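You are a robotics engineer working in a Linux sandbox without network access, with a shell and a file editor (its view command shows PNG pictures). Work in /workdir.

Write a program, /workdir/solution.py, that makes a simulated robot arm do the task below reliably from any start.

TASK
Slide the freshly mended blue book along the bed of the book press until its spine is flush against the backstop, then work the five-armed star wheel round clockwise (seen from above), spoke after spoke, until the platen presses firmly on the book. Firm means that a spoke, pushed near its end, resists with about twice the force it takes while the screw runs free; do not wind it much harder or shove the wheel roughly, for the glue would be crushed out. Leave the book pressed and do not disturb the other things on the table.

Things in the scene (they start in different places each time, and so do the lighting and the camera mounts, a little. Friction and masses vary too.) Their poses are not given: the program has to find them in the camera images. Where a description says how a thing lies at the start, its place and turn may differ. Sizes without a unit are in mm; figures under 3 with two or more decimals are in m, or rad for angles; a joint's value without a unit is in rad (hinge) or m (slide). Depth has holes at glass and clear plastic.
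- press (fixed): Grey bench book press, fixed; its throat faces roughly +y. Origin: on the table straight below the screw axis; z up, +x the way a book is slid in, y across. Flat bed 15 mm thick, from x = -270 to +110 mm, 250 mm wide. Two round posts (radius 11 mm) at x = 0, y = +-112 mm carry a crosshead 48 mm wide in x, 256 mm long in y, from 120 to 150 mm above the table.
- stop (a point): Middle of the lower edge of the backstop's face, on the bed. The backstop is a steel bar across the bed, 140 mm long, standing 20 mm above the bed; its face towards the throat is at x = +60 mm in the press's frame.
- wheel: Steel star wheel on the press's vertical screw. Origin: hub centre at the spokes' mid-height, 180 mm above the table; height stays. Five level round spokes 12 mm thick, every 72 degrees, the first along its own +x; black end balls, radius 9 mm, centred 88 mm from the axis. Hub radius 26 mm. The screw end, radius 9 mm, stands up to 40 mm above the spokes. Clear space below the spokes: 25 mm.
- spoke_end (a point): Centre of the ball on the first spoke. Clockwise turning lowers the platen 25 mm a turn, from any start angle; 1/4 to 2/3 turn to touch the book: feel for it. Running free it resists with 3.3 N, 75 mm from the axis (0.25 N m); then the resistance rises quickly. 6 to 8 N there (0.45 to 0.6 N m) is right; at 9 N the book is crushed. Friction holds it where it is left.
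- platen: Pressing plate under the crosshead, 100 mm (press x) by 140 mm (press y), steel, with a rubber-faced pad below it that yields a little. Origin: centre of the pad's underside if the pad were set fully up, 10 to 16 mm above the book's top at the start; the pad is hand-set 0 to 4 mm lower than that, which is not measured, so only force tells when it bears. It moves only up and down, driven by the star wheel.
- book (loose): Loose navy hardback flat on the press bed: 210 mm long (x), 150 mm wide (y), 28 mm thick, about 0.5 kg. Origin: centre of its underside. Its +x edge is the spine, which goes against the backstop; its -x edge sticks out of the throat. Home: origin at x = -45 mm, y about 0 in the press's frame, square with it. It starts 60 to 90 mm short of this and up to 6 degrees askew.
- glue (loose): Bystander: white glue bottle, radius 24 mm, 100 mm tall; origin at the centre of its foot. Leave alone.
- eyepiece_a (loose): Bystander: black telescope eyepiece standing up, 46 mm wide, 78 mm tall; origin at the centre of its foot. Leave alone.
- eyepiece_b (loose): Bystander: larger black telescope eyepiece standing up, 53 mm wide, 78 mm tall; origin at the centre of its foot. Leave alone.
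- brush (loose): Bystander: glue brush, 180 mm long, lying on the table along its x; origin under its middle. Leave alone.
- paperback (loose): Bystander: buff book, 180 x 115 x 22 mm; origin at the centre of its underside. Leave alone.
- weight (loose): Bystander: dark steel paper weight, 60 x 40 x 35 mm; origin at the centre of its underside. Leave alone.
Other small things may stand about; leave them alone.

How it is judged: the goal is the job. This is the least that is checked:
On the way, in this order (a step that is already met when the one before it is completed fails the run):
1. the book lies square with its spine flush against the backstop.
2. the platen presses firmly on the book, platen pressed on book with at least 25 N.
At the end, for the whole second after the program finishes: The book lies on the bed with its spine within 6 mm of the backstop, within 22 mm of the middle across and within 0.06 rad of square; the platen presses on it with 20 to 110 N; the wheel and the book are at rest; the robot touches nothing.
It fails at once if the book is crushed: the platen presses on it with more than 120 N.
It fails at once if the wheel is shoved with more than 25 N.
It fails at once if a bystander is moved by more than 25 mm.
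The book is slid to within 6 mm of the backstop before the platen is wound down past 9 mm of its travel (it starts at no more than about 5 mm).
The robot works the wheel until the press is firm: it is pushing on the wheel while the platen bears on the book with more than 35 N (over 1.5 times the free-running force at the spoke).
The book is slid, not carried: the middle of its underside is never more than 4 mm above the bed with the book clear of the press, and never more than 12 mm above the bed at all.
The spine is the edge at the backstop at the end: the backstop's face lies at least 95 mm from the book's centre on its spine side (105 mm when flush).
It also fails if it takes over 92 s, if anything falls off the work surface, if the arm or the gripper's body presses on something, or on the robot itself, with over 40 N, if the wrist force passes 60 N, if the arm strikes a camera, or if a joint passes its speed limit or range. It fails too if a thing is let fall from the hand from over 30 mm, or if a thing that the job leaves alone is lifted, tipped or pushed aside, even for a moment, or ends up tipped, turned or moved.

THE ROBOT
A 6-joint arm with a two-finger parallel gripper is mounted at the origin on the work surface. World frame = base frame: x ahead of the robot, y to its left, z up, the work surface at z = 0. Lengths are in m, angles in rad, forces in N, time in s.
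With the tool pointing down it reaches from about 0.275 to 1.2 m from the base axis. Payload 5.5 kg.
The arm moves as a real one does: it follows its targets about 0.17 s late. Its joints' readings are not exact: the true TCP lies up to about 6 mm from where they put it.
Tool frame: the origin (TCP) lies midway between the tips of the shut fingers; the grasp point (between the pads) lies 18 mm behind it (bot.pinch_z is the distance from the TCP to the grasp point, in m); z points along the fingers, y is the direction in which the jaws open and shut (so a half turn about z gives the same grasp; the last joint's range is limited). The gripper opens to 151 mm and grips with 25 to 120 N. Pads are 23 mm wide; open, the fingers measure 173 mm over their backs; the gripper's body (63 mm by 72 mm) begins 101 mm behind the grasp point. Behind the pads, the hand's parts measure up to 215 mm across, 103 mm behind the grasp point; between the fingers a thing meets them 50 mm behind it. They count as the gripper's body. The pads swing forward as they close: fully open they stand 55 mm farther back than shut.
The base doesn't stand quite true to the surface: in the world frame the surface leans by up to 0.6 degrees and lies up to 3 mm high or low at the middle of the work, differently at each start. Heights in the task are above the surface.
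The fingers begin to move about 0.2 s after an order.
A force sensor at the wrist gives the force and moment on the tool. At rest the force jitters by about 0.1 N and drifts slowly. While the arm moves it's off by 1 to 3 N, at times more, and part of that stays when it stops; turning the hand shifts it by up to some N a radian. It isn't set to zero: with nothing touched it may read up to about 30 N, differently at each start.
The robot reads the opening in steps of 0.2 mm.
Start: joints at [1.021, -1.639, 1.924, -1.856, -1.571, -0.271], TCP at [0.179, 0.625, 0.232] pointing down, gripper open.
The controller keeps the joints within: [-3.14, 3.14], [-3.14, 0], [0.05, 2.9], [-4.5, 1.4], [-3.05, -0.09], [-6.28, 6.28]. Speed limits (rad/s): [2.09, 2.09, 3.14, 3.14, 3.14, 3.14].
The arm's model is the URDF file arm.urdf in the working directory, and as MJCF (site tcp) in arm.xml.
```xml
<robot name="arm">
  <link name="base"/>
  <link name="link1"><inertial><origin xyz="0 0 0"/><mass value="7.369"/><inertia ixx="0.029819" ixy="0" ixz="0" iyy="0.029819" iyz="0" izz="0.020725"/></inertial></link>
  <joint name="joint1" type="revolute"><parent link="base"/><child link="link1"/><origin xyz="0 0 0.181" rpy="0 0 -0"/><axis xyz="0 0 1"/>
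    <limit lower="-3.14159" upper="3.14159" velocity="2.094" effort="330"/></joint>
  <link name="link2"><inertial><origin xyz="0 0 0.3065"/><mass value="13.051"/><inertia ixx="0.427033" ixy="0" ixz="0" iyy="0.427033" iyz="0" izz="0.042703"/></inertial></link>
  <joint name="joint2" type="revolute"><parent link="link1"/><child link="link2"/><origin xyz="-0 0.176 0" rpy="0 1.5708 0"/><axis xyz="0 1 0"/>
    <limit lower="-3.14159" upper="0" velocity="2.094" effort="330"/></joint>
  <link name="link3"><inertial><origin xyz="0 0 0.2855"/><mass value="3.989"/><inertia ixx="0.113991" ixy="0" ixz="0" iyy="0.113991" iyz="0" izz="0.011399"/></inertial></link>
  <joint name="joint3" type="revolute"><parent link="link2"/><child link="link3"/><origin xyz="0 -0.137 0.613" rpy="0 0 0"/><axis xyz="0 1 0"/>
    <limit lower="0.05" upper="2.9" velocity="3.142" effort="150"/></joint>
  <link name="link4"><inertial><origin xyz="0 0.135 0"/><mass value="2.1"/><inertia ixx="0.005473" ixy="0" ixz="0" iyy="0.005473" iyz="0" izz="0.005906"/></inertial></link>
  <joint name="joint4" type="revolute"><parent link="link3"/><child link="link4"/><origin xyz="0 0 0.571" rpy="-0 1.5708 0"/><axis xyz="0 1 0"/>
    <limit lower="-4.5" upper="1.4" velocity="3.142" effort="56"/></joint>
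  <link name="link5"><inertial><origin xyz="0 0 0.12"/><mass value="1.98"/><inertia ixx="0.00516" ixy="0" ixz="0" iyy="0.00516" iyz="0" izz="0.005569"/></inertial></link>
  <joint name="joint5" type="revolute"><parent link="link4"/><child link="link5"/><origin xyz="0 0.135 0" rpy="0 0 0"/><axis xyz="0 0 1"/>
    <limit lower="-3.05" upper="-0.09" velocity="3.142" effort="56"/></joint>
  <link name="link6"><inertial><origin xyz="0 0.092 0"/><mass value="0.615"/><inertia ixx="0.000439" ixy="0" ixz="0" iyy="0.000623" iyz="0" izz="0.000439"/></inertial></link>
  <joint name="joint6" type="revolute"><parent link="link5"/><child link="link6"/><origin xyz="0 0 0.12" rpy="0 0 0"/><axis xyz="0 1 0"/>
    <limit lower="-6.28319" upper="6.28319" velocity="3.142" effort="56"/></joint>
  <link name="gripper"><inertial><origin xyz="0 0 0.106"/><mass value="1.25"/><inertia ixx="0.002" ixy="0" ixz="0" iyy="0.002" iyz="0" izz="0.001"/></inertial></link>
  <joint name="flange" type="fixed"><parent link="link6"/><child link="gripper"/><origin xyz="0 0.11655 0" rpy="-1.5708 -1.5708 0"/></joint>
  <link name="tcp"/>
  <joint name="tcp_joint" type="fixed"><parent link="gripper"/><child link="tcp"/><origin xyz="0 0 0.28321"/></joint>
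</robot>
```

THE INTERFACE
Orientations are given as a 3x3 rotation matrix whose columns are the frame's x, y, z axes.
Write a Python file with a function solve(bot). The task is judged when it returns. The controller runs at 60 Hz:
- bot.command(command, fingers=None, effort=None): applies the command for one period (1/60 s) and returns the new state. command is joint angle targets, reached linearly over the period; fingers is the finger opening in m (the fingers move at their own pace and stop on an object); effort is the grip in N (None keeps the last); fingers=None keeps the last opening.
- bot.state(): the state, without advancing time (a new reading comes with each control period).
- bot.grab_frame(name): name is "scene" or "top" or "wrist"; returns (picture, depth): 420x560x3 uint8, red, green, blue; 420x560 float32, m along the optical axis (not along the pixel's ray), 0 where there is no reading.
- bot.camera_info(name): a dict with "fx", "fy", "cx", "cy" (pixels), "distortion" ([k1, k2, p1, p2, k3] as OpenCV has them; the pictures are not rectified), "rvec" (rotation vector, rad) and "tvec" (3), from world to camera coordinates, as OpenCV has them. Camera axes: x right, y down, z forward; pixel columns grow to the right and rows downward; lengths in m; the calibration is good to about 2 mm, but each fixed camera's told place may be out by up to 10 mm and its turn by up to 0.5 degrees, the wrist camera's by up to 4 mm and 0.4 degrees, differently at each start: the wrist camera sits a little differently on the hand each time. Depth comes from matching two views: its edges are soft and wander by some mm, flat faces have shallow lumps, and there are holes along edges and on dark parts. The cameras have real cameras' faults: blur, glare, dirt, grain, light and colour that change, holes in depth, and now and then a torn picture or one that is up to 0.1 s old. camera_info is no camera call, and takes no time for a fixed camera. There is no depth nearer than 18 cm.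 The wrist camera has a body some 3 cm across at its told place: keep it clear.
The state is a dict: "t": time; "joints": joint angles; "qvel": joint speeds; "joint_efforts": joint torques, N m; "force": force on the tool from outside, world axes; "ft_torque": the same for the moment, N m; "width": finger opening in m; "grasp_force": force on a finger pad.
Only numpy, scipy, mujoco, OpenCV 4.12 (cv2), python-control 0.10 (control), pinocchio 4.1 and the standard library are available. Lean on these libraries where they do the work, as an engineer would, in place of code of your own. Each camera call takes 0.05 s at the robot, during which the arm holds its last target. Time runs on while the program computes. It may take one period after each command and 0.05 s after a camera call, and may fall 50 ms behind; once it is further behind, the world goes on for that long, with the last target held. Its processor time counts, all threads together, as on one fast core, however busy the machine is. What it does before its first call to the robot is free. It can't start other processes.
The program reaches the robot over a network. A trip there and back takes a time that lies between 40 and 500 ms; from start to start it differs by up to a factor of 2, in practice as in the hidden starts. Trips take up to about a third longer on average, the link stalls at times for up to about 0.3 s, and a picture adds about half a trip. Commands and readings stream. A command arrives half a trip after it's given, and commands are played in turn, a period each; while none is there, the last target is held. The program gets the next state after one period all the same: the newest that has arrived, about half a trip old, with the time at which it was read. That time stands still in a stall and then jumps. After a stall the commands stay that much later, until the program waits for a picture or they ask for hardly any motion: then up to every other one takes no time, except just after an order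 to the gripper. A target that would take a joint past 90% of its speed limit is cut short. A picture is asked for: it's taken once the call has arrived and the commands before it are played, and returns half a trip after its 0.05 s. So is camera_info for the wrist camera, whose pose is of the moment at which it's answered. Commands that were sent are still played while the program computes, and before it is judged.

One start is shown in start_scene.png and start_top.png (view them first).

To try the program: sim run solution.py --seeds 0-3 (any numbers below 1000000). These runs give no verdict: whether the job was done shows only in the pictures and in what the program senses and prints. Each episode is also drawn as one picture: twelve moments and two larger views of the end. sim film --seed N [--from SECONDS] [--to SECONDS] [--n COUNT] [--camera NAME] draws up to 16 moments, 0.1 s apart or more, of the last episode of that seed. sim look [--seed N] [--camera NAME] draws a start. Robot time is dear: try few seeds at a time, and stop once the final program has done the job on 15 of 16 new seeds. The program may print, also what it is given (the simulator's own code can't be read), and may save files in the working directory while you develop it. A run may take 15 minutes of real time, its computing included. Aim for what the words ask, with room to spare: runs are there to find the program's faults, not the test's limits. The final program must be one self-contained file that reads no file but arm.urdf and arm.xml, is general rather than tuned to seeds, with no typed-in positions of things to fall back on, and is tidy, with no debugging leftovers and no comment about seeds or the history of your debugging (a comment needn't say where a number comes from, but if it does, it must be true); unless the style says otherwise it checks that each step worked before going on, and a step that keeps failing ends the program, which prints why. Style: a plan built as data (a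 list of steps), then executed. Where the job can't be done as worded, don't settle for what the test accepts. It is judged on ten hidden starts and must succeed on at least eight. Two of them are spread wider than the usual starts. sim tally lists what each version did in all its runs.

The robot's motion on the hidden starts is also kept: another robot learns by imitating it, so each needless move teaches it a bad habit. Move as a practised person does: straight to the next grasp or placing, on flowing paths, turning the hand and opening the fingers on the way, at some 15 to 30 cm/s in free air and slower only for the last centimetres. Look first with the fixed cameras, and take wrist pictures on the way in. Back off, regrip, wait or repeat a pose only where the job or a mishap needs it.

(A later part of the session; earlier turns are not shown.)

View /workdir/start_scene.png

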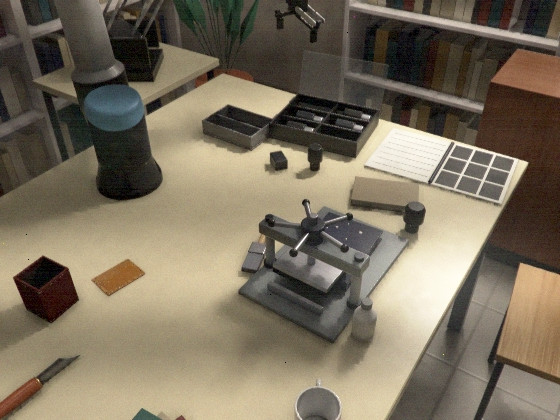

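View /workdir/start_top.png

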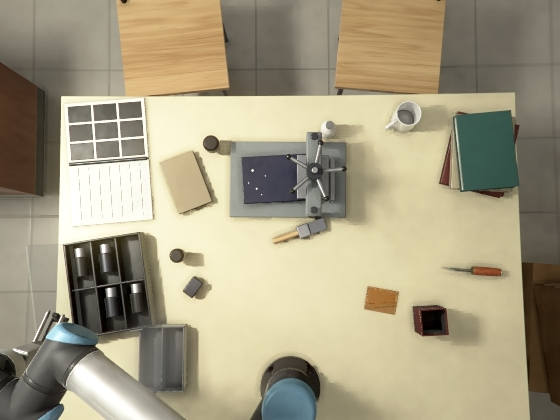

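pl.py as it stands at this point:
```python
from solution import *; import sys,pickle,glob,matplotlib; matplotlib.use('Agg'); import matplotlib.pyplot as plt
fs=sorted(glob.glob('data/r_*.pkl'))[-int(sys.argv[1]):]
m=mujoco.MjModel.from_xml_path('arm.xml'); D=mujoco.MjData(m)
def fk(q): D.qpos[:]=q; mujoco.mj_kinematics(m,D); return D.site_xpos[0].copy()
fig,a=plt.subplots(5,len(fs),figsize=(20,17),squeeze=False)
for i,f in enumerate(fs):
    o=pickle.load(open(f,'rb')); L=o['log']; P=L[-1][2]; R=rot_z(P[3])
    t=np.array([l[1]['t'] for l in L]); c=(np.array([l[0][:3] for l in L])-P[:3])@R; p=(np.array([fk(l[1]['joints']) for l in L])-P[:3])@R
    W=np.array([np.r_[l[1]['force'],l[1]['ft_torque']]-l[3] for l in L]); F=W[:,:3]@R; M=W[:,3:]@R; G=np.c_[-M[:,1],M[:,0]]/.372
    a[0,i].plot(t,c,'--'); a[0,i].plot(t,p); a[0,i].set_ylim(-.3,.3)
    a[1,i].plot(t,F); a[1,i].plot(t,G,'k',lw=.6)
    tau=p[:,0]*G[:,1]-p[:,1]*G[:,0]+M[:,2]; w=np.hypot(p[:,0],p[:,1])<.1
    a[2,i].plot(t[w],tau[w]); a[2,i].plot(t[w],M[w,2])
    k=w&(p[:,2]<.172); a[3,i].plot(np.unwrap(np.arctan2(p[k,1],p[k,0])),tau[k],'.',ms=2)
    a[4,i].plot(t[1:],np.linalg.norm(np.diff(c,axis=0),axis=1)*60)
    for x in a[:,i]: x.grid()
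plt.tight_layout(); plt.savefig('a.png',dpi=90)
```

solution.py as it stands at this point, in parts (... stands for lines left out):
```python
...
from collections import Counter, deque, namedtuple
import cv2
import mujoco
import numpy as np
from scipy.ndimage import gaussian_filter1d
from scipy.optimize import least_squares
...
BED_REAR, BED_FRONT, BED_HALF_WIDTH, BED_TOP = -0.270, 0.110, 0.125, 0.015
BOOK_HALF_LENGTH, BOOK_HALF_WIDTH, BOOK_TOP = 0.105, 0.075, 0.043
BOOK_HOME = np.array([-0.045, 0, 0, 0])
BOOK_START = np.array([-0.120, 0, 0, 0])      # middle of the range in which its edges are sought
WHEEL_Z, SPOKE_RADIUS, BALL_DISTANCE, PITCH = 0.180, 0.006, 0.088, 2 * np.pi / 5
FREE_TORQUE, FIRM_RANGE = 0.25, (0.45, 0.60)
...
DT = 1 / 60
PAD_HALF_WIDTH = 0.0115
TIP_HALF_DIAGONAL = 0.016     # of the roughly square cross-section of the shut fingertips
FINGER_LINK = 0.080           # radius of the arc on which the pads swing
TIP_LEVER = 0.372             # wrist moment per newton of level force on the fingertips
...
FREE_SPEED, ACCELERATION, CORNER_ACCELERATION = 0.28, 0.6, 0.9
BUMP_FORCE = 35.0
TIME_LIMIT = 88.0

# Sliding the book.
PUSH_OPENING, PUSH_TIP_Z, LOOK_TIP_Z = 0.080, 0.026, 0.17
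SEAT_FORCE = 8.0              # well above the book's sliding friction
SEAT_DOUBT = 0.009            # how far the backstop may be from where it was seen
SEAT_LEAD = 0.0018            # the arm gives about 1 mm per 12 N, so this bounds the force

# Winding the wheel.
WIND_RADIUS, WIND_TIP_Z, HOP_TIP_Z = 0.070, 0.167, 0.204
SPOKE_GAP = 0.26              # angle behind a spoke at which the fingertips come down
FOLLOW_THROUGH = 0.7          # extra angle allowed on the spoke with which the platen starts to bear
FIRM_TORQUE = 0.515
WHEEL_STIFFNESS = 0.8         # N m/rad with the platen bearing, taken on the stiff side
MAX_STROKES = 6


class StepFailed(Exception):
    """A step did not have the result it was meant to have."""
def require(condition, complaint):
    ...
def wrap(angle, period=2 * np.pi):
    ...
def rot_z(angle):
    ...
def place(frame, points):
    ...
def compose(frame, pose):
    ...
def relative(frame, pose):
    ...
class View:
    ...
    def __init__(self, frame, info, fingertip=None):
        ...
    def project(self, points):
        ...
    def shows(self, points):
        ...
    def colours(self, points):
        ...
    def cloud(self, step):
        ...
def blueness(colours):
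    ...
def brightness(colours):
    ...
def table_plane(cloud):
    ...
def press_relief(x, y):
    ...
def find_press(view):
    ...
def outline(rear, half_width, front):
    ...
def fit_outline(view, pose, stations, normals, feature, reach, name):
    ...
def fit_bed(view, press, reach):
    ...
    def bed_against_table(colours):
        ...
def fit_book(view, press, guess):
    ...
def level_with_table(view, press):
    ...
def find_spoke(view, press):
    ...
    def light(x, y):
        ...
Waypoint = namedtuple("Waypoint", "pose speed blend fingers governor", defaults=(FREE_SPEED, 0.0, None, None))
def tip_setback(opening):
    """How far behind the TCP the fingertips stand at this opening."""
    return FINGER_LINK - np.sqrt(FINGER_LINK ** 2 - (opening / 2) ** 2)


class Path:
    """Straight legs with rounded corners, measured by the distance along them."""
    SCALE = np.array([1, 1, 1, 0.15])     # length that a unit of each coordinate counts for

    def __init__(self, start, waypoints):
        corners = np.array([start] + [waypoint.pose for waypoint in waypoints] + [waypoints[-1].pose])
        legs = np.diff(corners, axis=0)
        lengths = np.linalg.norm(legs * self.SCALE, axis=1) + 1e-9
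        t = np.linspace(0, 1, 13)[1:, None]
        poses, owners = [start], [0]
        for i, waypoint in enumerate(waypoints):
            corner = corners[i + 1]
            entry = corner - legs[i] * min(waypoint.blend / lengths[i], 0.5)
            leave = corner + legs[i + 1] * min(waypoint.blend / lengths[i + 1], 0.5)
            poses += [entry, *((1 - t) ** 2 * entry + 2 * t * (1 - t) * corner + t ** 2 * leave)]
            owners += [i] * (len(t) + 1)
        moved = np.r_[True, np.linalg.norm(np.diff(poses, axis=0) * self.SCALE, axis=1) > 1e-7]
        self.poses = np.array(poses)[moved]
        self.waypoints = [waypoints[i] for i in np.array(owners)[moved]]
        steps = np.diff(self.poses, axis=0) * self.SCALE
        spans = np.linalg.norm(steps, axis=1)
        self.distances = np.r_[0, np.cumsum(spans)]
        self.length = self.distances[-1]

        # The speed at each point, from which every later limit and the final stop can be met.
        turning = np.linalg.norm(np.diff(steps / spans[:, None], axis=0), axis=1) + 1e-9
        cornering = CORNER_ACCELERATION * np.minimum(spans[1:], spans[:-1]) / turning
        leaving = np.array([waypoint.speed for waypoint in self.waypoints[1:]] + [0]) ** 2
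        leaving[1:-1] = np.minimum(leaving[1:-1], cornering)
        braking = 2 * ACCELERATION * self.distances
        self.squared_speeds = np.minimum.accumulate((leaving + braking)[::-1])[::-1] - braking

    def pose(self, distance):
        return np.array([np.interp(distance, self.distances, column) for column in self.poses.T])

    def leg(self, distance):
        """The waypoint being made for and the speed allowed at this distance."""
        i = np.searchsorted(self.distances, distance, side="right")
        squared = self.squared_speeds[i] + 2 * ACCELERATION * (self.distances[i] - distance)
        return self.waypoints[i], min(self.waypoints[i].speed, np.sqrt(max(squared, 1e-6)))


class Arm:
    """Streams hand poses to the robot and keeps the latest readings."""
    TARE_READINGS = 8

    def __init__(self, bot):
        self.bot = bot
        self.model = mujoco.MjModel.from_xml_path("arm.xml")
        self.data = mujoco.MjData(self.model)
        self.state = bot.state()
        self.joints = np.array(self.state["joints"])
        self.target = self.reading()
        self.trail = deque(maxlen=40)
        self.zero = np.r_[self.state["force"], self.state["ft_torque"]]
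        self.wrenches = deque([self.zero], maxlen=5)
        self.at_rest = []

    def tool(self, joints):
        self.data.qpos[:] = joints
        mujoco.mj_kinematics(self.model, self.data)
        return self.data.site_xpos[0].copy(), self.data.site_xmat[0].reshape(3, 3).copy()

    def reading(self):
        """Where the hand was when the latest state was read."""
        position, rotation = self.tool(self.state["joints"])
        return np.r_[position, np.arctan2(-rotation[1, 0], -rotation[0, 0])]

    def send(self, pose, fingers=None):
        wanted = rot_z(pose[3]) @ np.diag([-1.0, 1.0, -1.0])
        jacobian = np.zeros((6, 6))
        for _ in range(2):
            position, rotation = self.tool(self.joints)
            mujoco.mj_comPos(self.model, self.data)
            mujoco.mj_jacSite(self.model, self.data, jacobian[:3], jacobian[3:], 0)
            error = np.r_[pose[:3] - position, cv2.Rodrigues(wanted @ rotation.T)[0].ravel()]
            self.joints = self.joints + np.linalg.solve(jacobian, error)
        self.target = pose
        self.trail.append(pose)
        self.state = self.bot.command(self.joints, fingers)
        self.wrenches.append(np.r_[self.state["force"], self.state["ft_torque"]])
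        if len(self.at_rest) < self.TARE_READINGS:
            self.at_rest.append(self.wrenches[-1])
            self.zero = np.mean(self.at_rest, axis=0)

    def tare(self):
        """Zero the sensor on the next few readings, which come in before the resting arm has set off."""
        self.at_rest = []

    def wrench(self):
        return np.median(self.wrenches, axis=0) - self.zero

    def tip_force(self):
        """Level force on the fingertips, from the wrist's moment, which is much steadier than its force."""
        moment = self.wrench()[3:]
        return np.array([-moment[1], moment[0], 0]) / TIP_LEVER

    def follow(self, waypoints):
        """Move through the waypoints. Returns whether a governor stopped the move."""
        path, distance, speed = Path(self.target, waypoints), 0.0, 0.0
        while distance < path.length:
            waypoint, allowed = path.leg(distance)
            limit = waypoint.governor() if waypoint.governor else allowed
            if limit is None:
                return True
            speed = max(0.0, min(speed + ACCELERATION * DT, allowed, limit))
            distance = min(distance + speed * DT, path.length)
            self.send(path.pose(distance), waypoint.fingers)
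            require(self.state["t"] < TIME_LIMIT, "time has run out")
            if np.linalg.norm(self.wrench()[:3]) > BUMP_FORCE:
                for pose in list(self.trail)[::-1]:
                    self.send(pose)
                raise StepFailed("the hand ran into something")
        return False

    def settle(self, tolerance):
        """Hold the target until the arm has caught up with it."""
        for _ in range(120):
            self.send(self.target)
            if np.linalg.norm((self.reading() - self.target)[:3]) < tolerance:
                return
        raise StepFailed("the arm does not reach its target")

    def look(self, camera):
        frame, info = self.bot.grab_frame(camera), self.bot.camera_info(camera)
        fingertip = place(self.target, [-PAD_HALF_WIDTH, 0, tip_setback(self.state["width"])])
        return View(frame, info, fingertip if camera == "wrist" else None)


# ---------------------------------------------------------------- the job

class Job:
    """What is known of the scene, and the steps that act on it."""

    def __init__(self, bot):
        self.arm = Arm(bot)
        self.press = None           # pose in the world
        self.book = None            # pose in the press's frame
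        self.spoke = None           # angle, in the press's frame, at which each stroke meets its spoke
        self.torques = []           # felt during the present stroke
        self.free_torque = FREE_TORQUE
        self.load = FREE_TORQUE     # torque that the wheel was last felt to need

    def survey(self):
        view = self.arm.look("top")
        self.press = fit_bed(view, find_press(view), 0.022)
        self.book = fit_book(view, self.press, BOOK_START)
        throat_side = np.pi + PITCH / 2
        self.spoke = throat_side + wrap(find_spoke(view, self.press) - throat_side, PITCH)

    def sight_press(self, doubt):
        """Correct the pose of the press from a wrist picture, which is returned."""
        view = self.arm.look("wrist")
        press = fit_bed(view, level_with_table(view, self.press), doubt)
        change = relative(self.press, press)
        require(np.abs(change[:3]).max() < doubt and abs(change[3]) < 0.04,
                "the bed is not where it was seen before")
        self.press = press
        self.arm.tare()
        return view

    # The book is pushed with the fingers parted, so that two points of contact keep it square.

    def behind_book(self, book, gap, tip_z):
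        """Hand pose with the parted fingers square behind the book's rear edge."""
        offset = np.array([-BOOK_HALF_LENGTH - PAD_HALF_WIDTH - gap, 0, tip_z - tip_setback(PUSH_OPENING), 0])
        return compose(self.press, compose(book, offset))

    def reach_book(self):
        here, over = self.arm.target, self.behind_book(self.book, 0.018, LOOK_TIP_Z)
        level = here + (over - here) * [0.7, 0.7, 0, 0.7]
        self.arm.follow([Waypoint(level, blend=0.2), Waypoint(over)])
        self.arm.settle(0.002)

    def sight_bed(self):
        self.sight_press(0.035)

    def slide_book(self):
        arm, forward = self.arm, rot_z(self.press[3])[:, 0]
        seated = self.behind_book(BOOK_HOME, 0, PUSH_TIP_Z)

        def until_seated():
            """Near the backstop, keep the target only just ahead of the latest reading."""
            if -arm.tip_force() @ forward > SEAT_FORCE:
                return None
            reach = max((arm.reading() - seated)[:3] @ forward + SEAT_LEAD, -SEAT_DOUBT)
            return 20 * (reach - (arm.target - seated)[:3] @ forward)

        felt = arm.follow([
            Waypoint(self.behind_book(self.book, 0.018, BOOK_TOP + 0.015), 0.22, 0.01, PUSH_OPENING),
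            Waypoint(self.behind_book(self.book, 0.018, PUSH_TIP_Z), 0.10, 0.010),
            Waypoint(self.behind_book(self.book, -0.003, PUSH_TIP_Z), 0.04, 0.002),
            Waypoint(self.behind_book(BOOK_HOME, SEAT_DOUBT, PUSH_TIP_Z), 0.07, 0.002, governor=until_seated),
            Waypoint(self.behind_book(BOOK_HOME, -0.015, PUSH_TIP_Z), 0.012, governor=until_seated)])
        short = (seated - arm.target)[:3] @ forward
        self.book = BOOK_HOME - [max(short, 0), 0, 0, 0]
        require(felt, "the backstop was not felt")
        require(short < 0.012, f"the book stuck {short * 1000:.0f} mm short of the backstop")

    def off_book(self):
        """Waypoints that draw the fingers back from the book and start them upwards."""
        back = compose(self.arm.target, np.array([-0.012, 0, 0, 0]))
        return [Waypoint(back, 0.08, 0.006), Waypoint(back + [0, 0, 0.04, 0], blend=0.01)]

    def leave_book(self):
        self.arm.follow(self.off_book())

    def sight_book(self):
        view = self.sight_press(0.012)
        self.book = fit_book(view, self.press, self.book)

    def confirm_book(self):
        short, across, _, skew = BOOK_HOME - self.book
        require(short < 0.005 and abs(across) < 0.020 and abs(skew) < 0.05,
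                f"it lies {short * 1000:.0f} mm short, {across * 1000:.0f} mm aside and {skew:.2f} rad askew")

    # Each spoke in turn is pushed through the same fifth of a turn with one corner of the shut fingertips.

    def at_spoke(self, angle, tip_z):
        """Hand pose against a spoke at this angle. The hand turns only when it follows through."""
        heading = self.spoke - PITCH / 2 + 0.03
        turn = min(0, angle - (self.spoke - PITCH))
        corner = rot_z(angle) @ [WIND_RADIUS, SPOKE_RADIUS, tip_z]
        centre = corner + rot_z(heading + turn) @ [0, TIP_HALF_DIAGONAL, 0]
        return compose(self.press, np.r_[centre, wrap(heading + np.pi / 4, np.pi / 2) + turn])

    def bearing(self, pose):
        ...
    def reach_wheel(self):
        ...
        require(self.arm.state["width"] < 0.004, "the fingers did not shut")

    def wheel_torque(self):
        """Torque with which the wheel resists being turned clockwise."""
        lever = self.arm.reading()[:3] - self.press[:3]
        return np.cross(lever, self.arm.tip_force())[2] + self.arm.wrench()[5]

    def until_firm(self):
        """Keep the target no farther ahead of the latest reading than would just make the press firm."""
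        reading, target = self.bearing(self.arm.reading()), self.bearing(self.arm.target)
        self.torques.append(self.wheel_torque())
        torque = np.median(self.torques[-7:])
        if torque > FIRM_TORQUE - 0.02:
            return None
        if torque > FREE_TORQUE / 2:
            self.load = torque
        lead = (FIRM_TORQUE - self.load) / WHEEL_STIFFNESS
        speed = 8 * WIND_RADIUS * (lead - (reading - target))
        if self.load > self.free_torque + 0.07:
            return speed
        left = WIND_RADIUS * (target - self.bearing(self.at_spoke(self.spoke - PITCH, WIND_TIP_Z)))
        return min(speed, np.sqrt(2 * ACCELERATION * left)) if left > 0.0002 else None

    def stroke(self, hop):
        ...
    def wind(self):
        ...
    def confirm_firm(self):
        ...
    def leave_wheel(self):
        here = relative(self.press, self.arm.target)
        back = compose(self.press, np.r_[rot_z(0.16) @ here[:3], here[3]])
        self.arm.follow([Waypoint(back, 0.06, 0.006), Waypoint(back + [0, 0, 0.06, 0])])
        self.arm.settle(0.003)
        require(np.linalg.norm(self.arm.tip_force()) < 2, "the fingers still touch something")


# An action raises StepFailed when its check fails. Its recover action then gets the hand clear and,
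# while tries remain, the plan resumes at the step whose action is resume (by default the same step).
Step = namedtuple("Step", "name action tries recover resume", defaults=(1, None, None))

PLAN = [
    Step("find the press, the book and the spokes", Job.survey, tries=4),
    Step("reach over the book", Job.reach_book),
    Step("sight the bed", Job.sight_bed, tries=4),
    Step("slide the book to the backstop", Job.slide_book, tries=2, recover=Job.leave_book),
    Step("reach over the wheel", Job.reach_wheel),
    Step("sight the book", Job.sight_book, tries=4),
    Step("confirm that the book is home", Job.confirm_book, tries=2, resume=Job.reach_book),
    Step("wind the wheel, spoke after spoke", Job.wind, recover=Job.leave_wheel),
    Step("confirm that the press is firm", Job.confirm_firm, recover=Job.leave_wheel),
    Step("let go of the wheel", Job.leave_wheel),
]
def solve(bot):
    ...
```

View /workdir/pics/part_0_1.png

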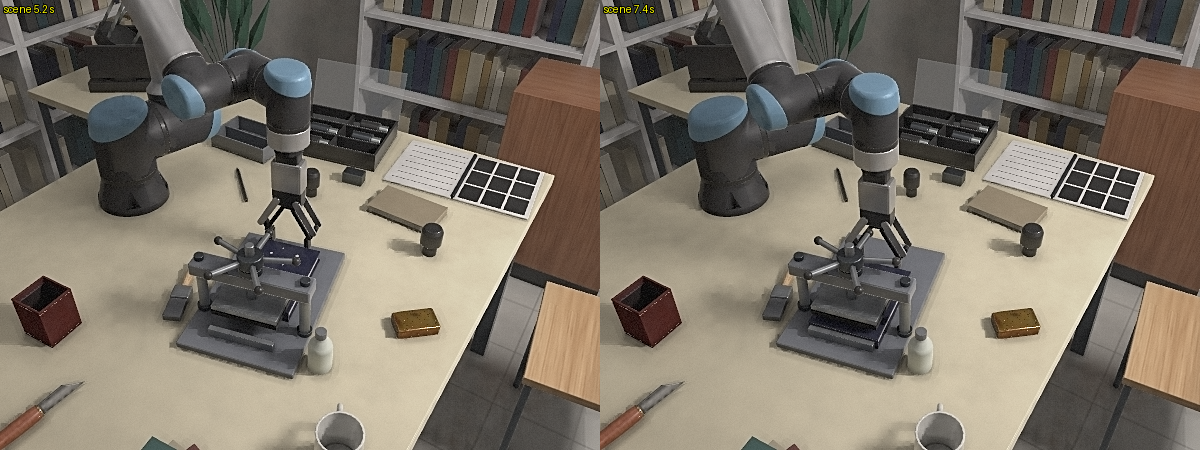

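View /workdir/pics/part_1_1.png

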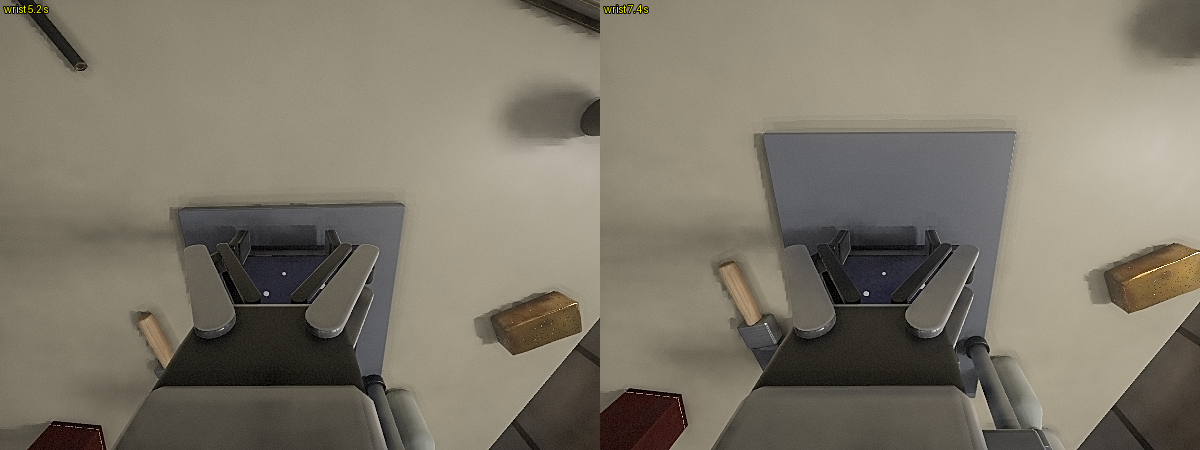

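```bash
cd /workdir; python3 - <<'E'
s=open('solution.py').read()
def rep(a,b):
    global s
    assert s.count(a)==1,a
    s=s.replace(a,b)
rep("throat_side = np.pi + PITCH / 2\n        self.spoke = throat_side + wrap(find_spoke(view, self.press) - throat_side, PITCH)",
    "self.spoke = WORKING_ANGLE + wrap(find_spoke(view, self.press) - WORKING_ANGLE, PITCH)")
rep("SPOKE_GAP = 0.26 ","WORKING_ANGLE = np.pi + 0.3   # strokes begin near here, over the throat and clear of the crosshead's ends\nSPOKE_GAP = 0.26 ")
rep("FIRM_TORQUE = 0.515","FIRM_TORQUE, FIRM_BAND = 0.505, 0.02")
rep("""        self.book = BOOK_HOME - [max(short, 0), 0, 0, 0]
        require(felt, "the backstop was not felt")
""","""        require(felt, "the backstop was not felt")
        self.book = BOOK_HOME - [max(short, 0), 0, 0, 0]
""")
rep("self.spoke = None           # angle, in the press's frame, at which each stroke meets its spoke","self.spoke = None           # angle, in the press's frame, of the spoke to be pushed")
a=s.index("    def until_firm"); b=s.index("# An action raises")
s=s[:a]+'''    def felt(self, readings):
        return np.median(self.torques[-readings:])

    def is_firm(self):
        return len(self.torques) > 20 and self.felt(20) > FIRM_TORQUE - FIRM_BAND

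    def to_stroke_end(self):
        """Angle by which the target falls short of a fifth of a turn."""
        return self.bearing(self.arm.target) - self.bearing(self.at_spoke(self.spoke - PITCH, WIND_TIP_Z))

    def until_firm(self):
        """Keep the target no farther ahead of the latest reading than would just make the press firm.

        A stroke ends after a fifth of a turn, unless the platen has begun to bear.
        """
        self.torques.append(self.wheel_torque())
        if self.is_firm():
            return None
        if self.felt(5) > FREE_TORQUE / 2:
            self.load = self.felt(5)
        lead = self.bearing(self.arm.reading()) - self.bearing(self.arm.target)
        speed = 8 * WIND_RADIUS * ((FIRM_TORQUE - self.load) / WHEEL_STIFFNESS - lead)
        if self.load > self.free_torque + 0.07:
            return speed
        left = WIND_RADIUS * self.to_stroke_end()
        return min(speed, np.sqrt(2 * ACCELERATION * left)) if left > 0.0002 else None

    def backed_off(self, angle, tip_z):
        """The present target, swung back about the screw by an angle and set to a height."""
        x, y, _, yaw = relative(self.press, self.arm.target)
        return compose(self.press, np.r_[rot_z(angle) @ [x, y, tip_z], yaw])

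    def stroke(self, hop):
        """Come down behind a spoke, hopping back from the last one if asked to, and push it on."""
        start, farthest = self.spoke + SPOKE_GAP, self.spoke - PITCH - FOLLOW_THROUGH
        route = [Waypoint(self.backed_off(0.15, WIND_TIP_Z), 0.15, 0.01),
                 Waypoint(self.backed_off(0.28, HOP_TIP_Z), 0.20, 0.02),
                 Waypoint(self.at_spoke(start, HOP_TIP_Z), 0.20, 0.018)] if hop else []
        route += [Waypoint(self.at_spoke(start, WIND_TIP_Z), 0.12, 0.008)]
        route += [Waypoint(self.at_spoke(angle, WIND_TIP_Z), 0.08 if i else 0.04, 0.01, governor=self.until_firm)
                  for i, angle in enumerate(np.linspace(self.spoke, farthest, 14))]
        self.torques = []
        self.arm.follow(route)
        require(self.felt(10) > FREE_TORQUE / 2, "the fingers missed the spoke")

    def wind(self):
        for count in range(MAX_STROKES):
            self.stroke(hop=count > 0)
            if self.is_firm():
                return
            if count == 0:
                self.free_torque = np.median([torque for torque in self.torques if torque > FREE_TORQUE / 2])
            self.spoke += self.to_stroke_end()
        raise StepFailed(f"the press is not firm after {MAX_STROKES} spokes")

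    def confirm_firm(self):
        self.load = self.felt(8)
        require(FIRM_RANGE[0] < self.load < FIRM_RANGE[1], f"the wheel resists with {self.load:.2f} N m")

    def leave_wheel(self):
        self.arm.follow([Waypoint(self.backed_off(0.15, WIND_TIP_Z), 0.06, 0.006),
                         Waypoint(self.backed_off(0.15, WIND_TIP_Z + 0.06))])
        self.arm.settle(0.003)
        require(np.linalg.norm(self.arm.tip_force()) < 2, "the fingers still touch something")


'''+s[b:]
open('solution.py','w').write(s)
E
cat solution.py tail.py > dev.py; sim run dev.py --seeds 10-13; python3 pl.py 4
```

View /workdir/a.png

```text
seed 10: ran (20.3 s, 0.12 s of it while the program computed)
  peaks (forces smoothed over 0.04 s; joint_speed as a share of its limit): {'wrist_N': 15.45, 'joint_speed': 0.32}
  printed:
    Done: the book is home and the wheel resists with 0.49 N m (0.25 N m running free).
    data/r_1799215817776.pkl
    book [-0.0436  0.0018  0.      0.0112] spoke 3.25 press [ 0.511 -0.284  0.002 -1.766]
seed 11: ran (17.9 s, 0.09 s of it while the program computed)
  peaks (forces smoothed over 0.04 s; joint_speed as a share of its limit): {'wrist_N': 16.87, 'joint_speed': 0.29}
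  printed:
    Done: the book is home and the wheel resists with 0.50 N m (0.25 N m running free).
    data/r_1799215811572.pkl
    book [-0.0436 -0.001   0.      0.0019] spoke 3.84 press [ 4.680e-01 -1.980e-01 -1.000e-03 -1.836e+00]
seed 12: ran (18.47 s, 0.12 s of it while the program computed)
  peaks (forces smoothed over 0.04 s; joint_speed as a share of its limit): {'wrist_N': 15.38, 'joint_speed': 0.25}
  printed:
    Done: the book is home and the wheel resists with 0.50 N m (0.26 N m running free).
    data/r_1799215812547.pkl
    book [-0.0442 -0.0008  0.     -0.0095] spoke 3.911 press [ 0.612 -0.213  0.007 -1.757]
seed 13: ran (19.35 s, 0.12 s of it while the program computed)
  peaks (forces smoothed over 0.04 s; joint_speed as a share of its limit): {'wrist_N': 13.8, 'joint_speed': 0.24}
  printed:
    Done: the book is home and the wheel resists with 0.49 N m (0.23 N m running free).
    data/r_1799215815470.pkl
    book [-0.0442  0.      0.     -0.008 ] spoke 3.875 press [ 0.653 -0.154  0.007 -1.709]
seed 10 drawn, picture: /workdir/pics/film_13_10.png
seed 11 drawn, picture: /workdir/pics/film_13_11.png
seed 12 drawn, picture: /workdir/pics/film_13_12.png
seed 13 drawn, picture: /workdir/pics/film_13_13.png
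4 run
```

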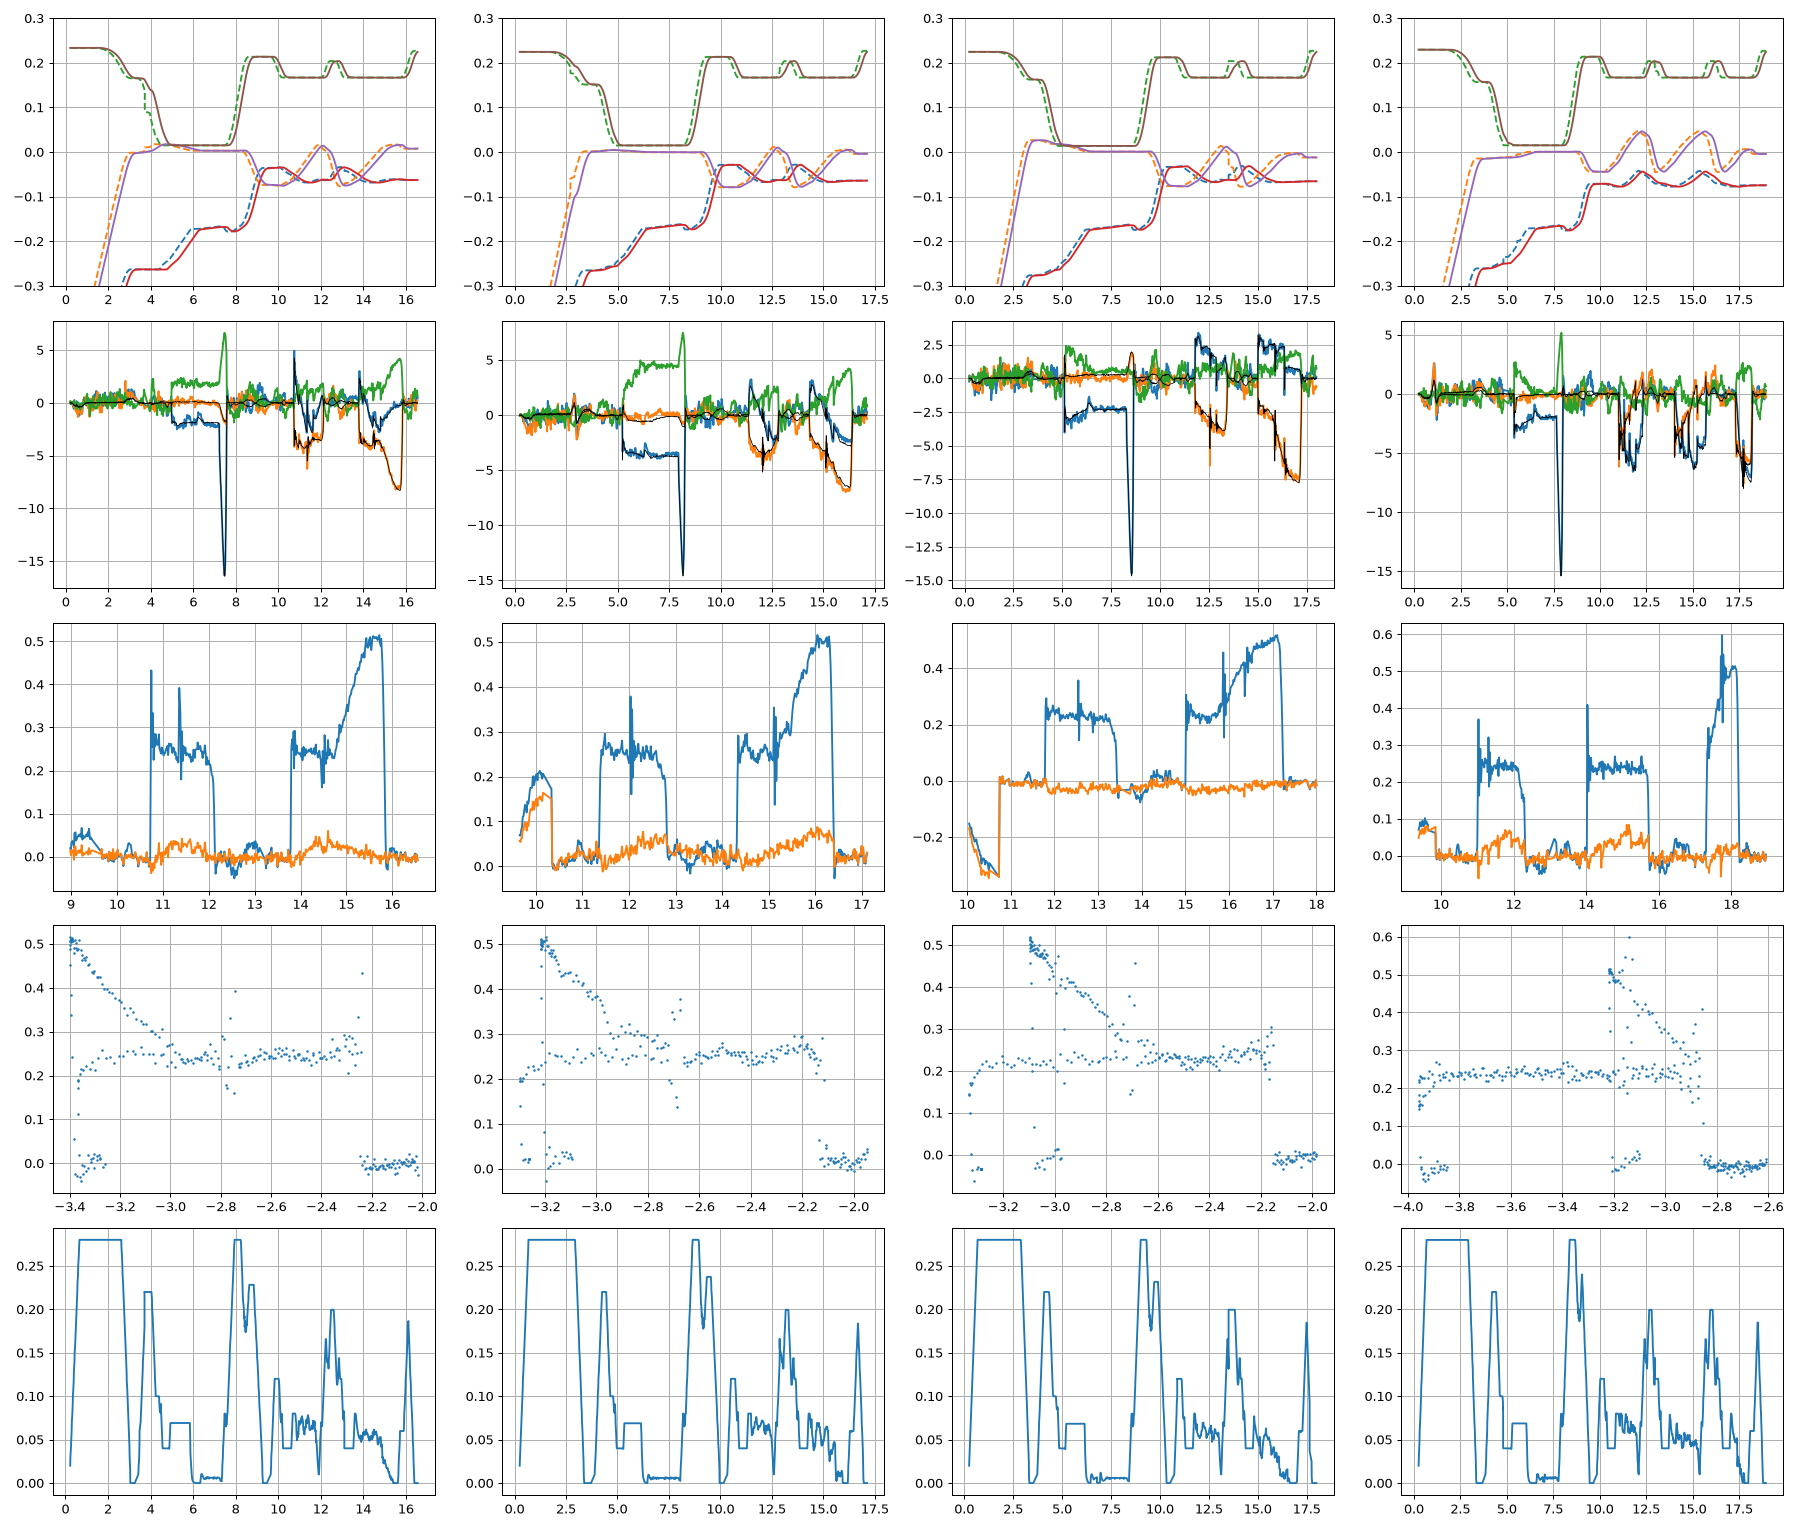

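```bash
cd /workdir; python3 - <<'E'
s=open('solution.py').read()
def rep(a,b):
    global s
    assert s.count(a)==1,a
    s=s.replace(a,b)
rep('''        """Hand pose against a spoke at this angle. The hand turns only when it follows through."""
        heading = self.spoke - PITCH / 2 + 0.03
        turn = min(0, angle - (self.spoke - PITCH))
        corner = rot_z(angle) @ [WIND_RADIUS, SPOKE_RADIUS, tip_z]
        centre = corner + rot_z(heading + turn) @ [0, TIP_HALF_DIAGONAL, 0]
        return compose(self.press, np.r_[centre, wrap(heading + np.pi / 4, np.pi / 2) + turn])
''','''        """Hand pose against a spoke at this angle."""
        corner = rot_z(angle) @ [WIND_RADIUS, SPOKE_RADIUS, tip_z]
        centre = corner + rot_z(self.mid_stroke) @ [0, TIP_HALF_DIAGONAL, 0]
        return compose(self.press, np.r_[centre, wrap(self.mid_stroke + np.pi / 4, np.pi / 2)])
''')
rep("with one corner of the shut fingertips.\n","with one corner of the shut fingertips.\n    # The hand keeps its yaw throughout, since turning it would shift the zero of the wrist sensor.\n")
rep("- WORKING_ANGLE, PITCH)\n","- WORKING_ANGLE, PITCH)\n        self.mid_stroke = self.spoke - (PITCH + FOLLOW_THROUGH / 2) / 2\n")
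rep("        self.torques = []           #","        self.mid_stroke = None      # spoke angle at which the fingertips' corner meets it head on\n        self.torques = []           #")
rep("FOLLOW_THROUGH = 0.7 ","FOLLOW_THROUGH = 0.4 ")
rep("FIRM_TORQUE, FIRM_BAND = 0.505, 0.02\n","FIRM_RISE = 0.26              # torque to be reached on top of the free-running torque\nFIRM_BAND = 0.02\n")
rep('''    def is_firm(self):
        return len(self.torques) > 20 and self.felt(20) > FIRM_TORQUE - FIRM_BAND
''','''    def firm_torque(self):
        return np.clip(self.free_torque + FIRM_RISE, FIRM_RANGE[0] + 0.04, FIRM_RANGE[1] - 0.05)

    def is_firm(self):
        return len(self.torques) > 20 and self.felt(20) > self.firm_torque() - FIRM_BAND
''')
rep("((FIRM_TORQUE - self.load)","((self.firm_torque() - self.load)")
rep("self.free_torque + 0.07","self.free_torque + 0.08")
rep("self.felt(10) > FREE","self.felt(30) > FREE")
rep("farthest, 14)","farthest, 12)")
rep("SEAT_DOUBT = 0.009","SEAT_DOUBT = 0.010")
rep("short < 0.012","short < 0.013")
open('solution.py','w').write(s)
E
cat > st.py <<'E'
from solution import *; import solution as S, sys,pickle,glob
np.set_printoptions(precision=1,suppress=True,linewidth=200)
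m=mujoco.MjModel.from_xml_path('arm.xml'); D=mujoco.MjData(m)
def fk(q): D.qpos[:]=q; mujoco.mj_kinematics(m,D); return D.site_xpos[0].copy()
for f in sorted(glob.glob('data/r_*.pkl'))[-int(sys.argv[1]):]:
    o=pickle.load(open(f,'rb')); L=o['log']; P=L[-1][2]; R=rot_z(P[3]); fr=o['frames']
    t=np.array([l[1]['t'] for l in L]); pw=np.array([fk(l[1]['joints']) for l in L]); p=(pw-P[:3])@R
    W=np.array([np.r_[l[1]['force'],l[1]['ft_torque']]-l[3] for l in L]); F=W[:,:3]@R; M=W[:,3:]@R; G=np.c_[-M[:,1],M[:,0]]/.372
    low=p[:,2]<.03; i=np.argmax(-F[:,0]*low); P1=L[i][2]; seat=relative(P1,np.r_[pw[i],0])[0]+.1615
    w=(np.hypot(p[:,0],p[:,1])<.1); tau=p[:,0]*G[:,1]-p[:,1]*G[:,0]+M[:,2]; tauF=p[:,0]*F[:,1]-p[:,1]*F[:,0]+M[:,2]
    k=np.nonzero(w&(tau>.45))[0]; k=k[-12:-3]
    free=(~low)&(p[:,2]>.06)&~(w&(p[:,2]<.185))
    hop=w&(p[:,2]>.173)&(t>fr[-1][-1]['t'])
    a=np.arctan2(p[:,1],p[:,0])%(2*np.pi); c=w&(tau>.15)&(p[:,2]<.17); c[:np.argmax(w&(p[:,2]<.17))]=0
    turn=-np.sum(np.diff(a)[c[1:]&c[:-1]]); a0=a[np.argmax(w&(p[:,2]<.19))]-a[np.argmax(c)]
    print(f[-10:-4],len(fr),'top->w1',relative(fr[1][4],P1)*1000,'w1->w2',relative(P1,P)*1000,'seat %.1f Fseat %.0f Fz %.0f..%.0f| gap %.2f turn %.2f tau %.3f tauF %.3f end0 %.3f Fwheel %.1f hop %.1f free %.1f'%(seat*1000,-F[i,0],F[low,2].min(),F[low,2].max(),a0,turn/6.283,np.median(tau[k]),np.median(tauF[k]),tau[-8:].mean(),np.linalg.norm(F[w],axis=1).max(),np.linalg.norm(G[hop],axis=1).max(),np.linalg.norm(F[free],axis=1).max()))
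E
python3 st.py 7
# fault injection: the first push stops short, to exercise the recovery paths
cat solution.py tail.py > dev.py; cp dev.py inj.py; cat >> inj.py <<'E'
_sb=Job.slide_book; _n=[0]
def _slide(self):
    global BOOK_HOME
    _n[0]+=1
    if _n[0]==1:
        b=BOOK_HOME-[.012,0,0,0]
        self.arm.follow([Waypoint(self.behind_book(self.book,.018,.058),.22,.01,PUSH_OPENING),Waypoint(self.behind_book(self.book,.018,PUSH_TIP_Z),.1,.01),Waypoint(self.behind_book(b,0,PUSH_TIP_Z),.05)]); self.book=BOOK_HOME
    else: _sb(self)
PLAN[3]=PLAN[3]._replace(action=_slide)
E
sim run inj.py --seeds 14; python3 pl.py 1
```

View /workdir/a.png

```text
407863 3 top->w1 [ 5.9 -1.7 -1.7  8.2] w1->w2 [-0.4  0.2 -0.5  0.4] seat -2.5 Fseat 20 Fz -3..3| gap 0.15 turn 0.49 tau nan tauF nan end0 0.001 Fwheel 6.9 hop 1.4 free 3.6
656128 3 top->w1 [ 6.2 -5.3 -6.9 -5.1] w1->w2 [-0.3  3.   1.1 13.4] seat -2.9 Fseat 15 Fz -2..4| gap 0.21 turn 0.51 tau 0.521 tauF 0.528 end0 0.007 Fwheel 10.6 hop 0.6 free 7.9
658241 3 top->w1 [21.3  4.5 11.7 -4.8] w1->w2 [ 0.6 -0.9  0.2  4.3] seat -4.6 Fseat 17 Fz -1..15| gap 0.29 turn 0.56 tau 0.524 tauF 0.537 end0 0.000 Fwheel 11.5 hop 1.0 free 9.6
811572 3 top->w1 [-0.6 16.9 -6.4 -8. ] w1->w2 [ 1.9 -2.8  0.3  0.4] seat -4.5 Fseat 16 Fz -1..7| gap 0.24 turn 0.36 tau 0.509 tauF 0.493 end0 -0.002 Fwheel 9.1 hop 0.6 free 2.4
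812547 3 top->w1 [9.1 3.4 7.3 1.1] w1->w2 [ 0.5  0.2  0.6 -1.7] seat -1.2 Fseat 14 Fz -1..7| gap 0.23 turn 0.35 tau 0.500 tauF 0.517 end0 0.024 Fwheel 8.4 hop 0.6 free 2.9
815470 3 top->w1 [12.4 -8.2 -4.7  0.9] w1->w2 [ 2.8 -1.7  1.6 -4.8] seat 0.1 Fseat 14 Fz -2..2| gap 0.18 turn 0.33 tau 0.509 tauF 0.482 end0 -0.011 Fwheel 7.8 hop 0.6 free 2.5
817776 3 top->w1 [10.6  3.7  2.2  6.5] w1->w2 [ 0.5 -0.6  0.2  0.4] seat -3.6 Fseat 15 Fz -1..5| gap 0.29 turn 0.40 tau 0.506 tauF 0.485 end0 -0.004 Fwheel 9.3 hop 0.9 free 3.6
seed 14: ran (24.85 s, 0.08 s of it while the program computed)
  peaks (forces smoothed over 0.04 s; joint_speed as a share of its limit): {'wrist_N': 19.4, 'joint_speed': 0.28}
  printed:
    Failed to confirm that the book is home: it lies 10 mm short, -0 mm aside and 0.00 rad askew.
    Done: the book is home and the wheel resists with 0.50 N m (0.24 N m running free).
    data/r_1799215935120.pkl
    book [-0.0449 -0.0004  0.     -0.0067] spoke 3.197 press [ 0.553 -0.115  0.004 -1.376]
seed 14 drawn, picture: /workdir/pics/film_14_14.png
1 run
numpy/_core/fromnumeric.py:3860: RuntimeWarning: Mean of empty slice.
  return _methods._mean(a, axis=axis, dtype=dtype,
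numpy/_core/_methods.py:144: RuntimeWarning: invalid value encountered in scalar divide
  ret = ret.dtype.type(ret / rcount)
```

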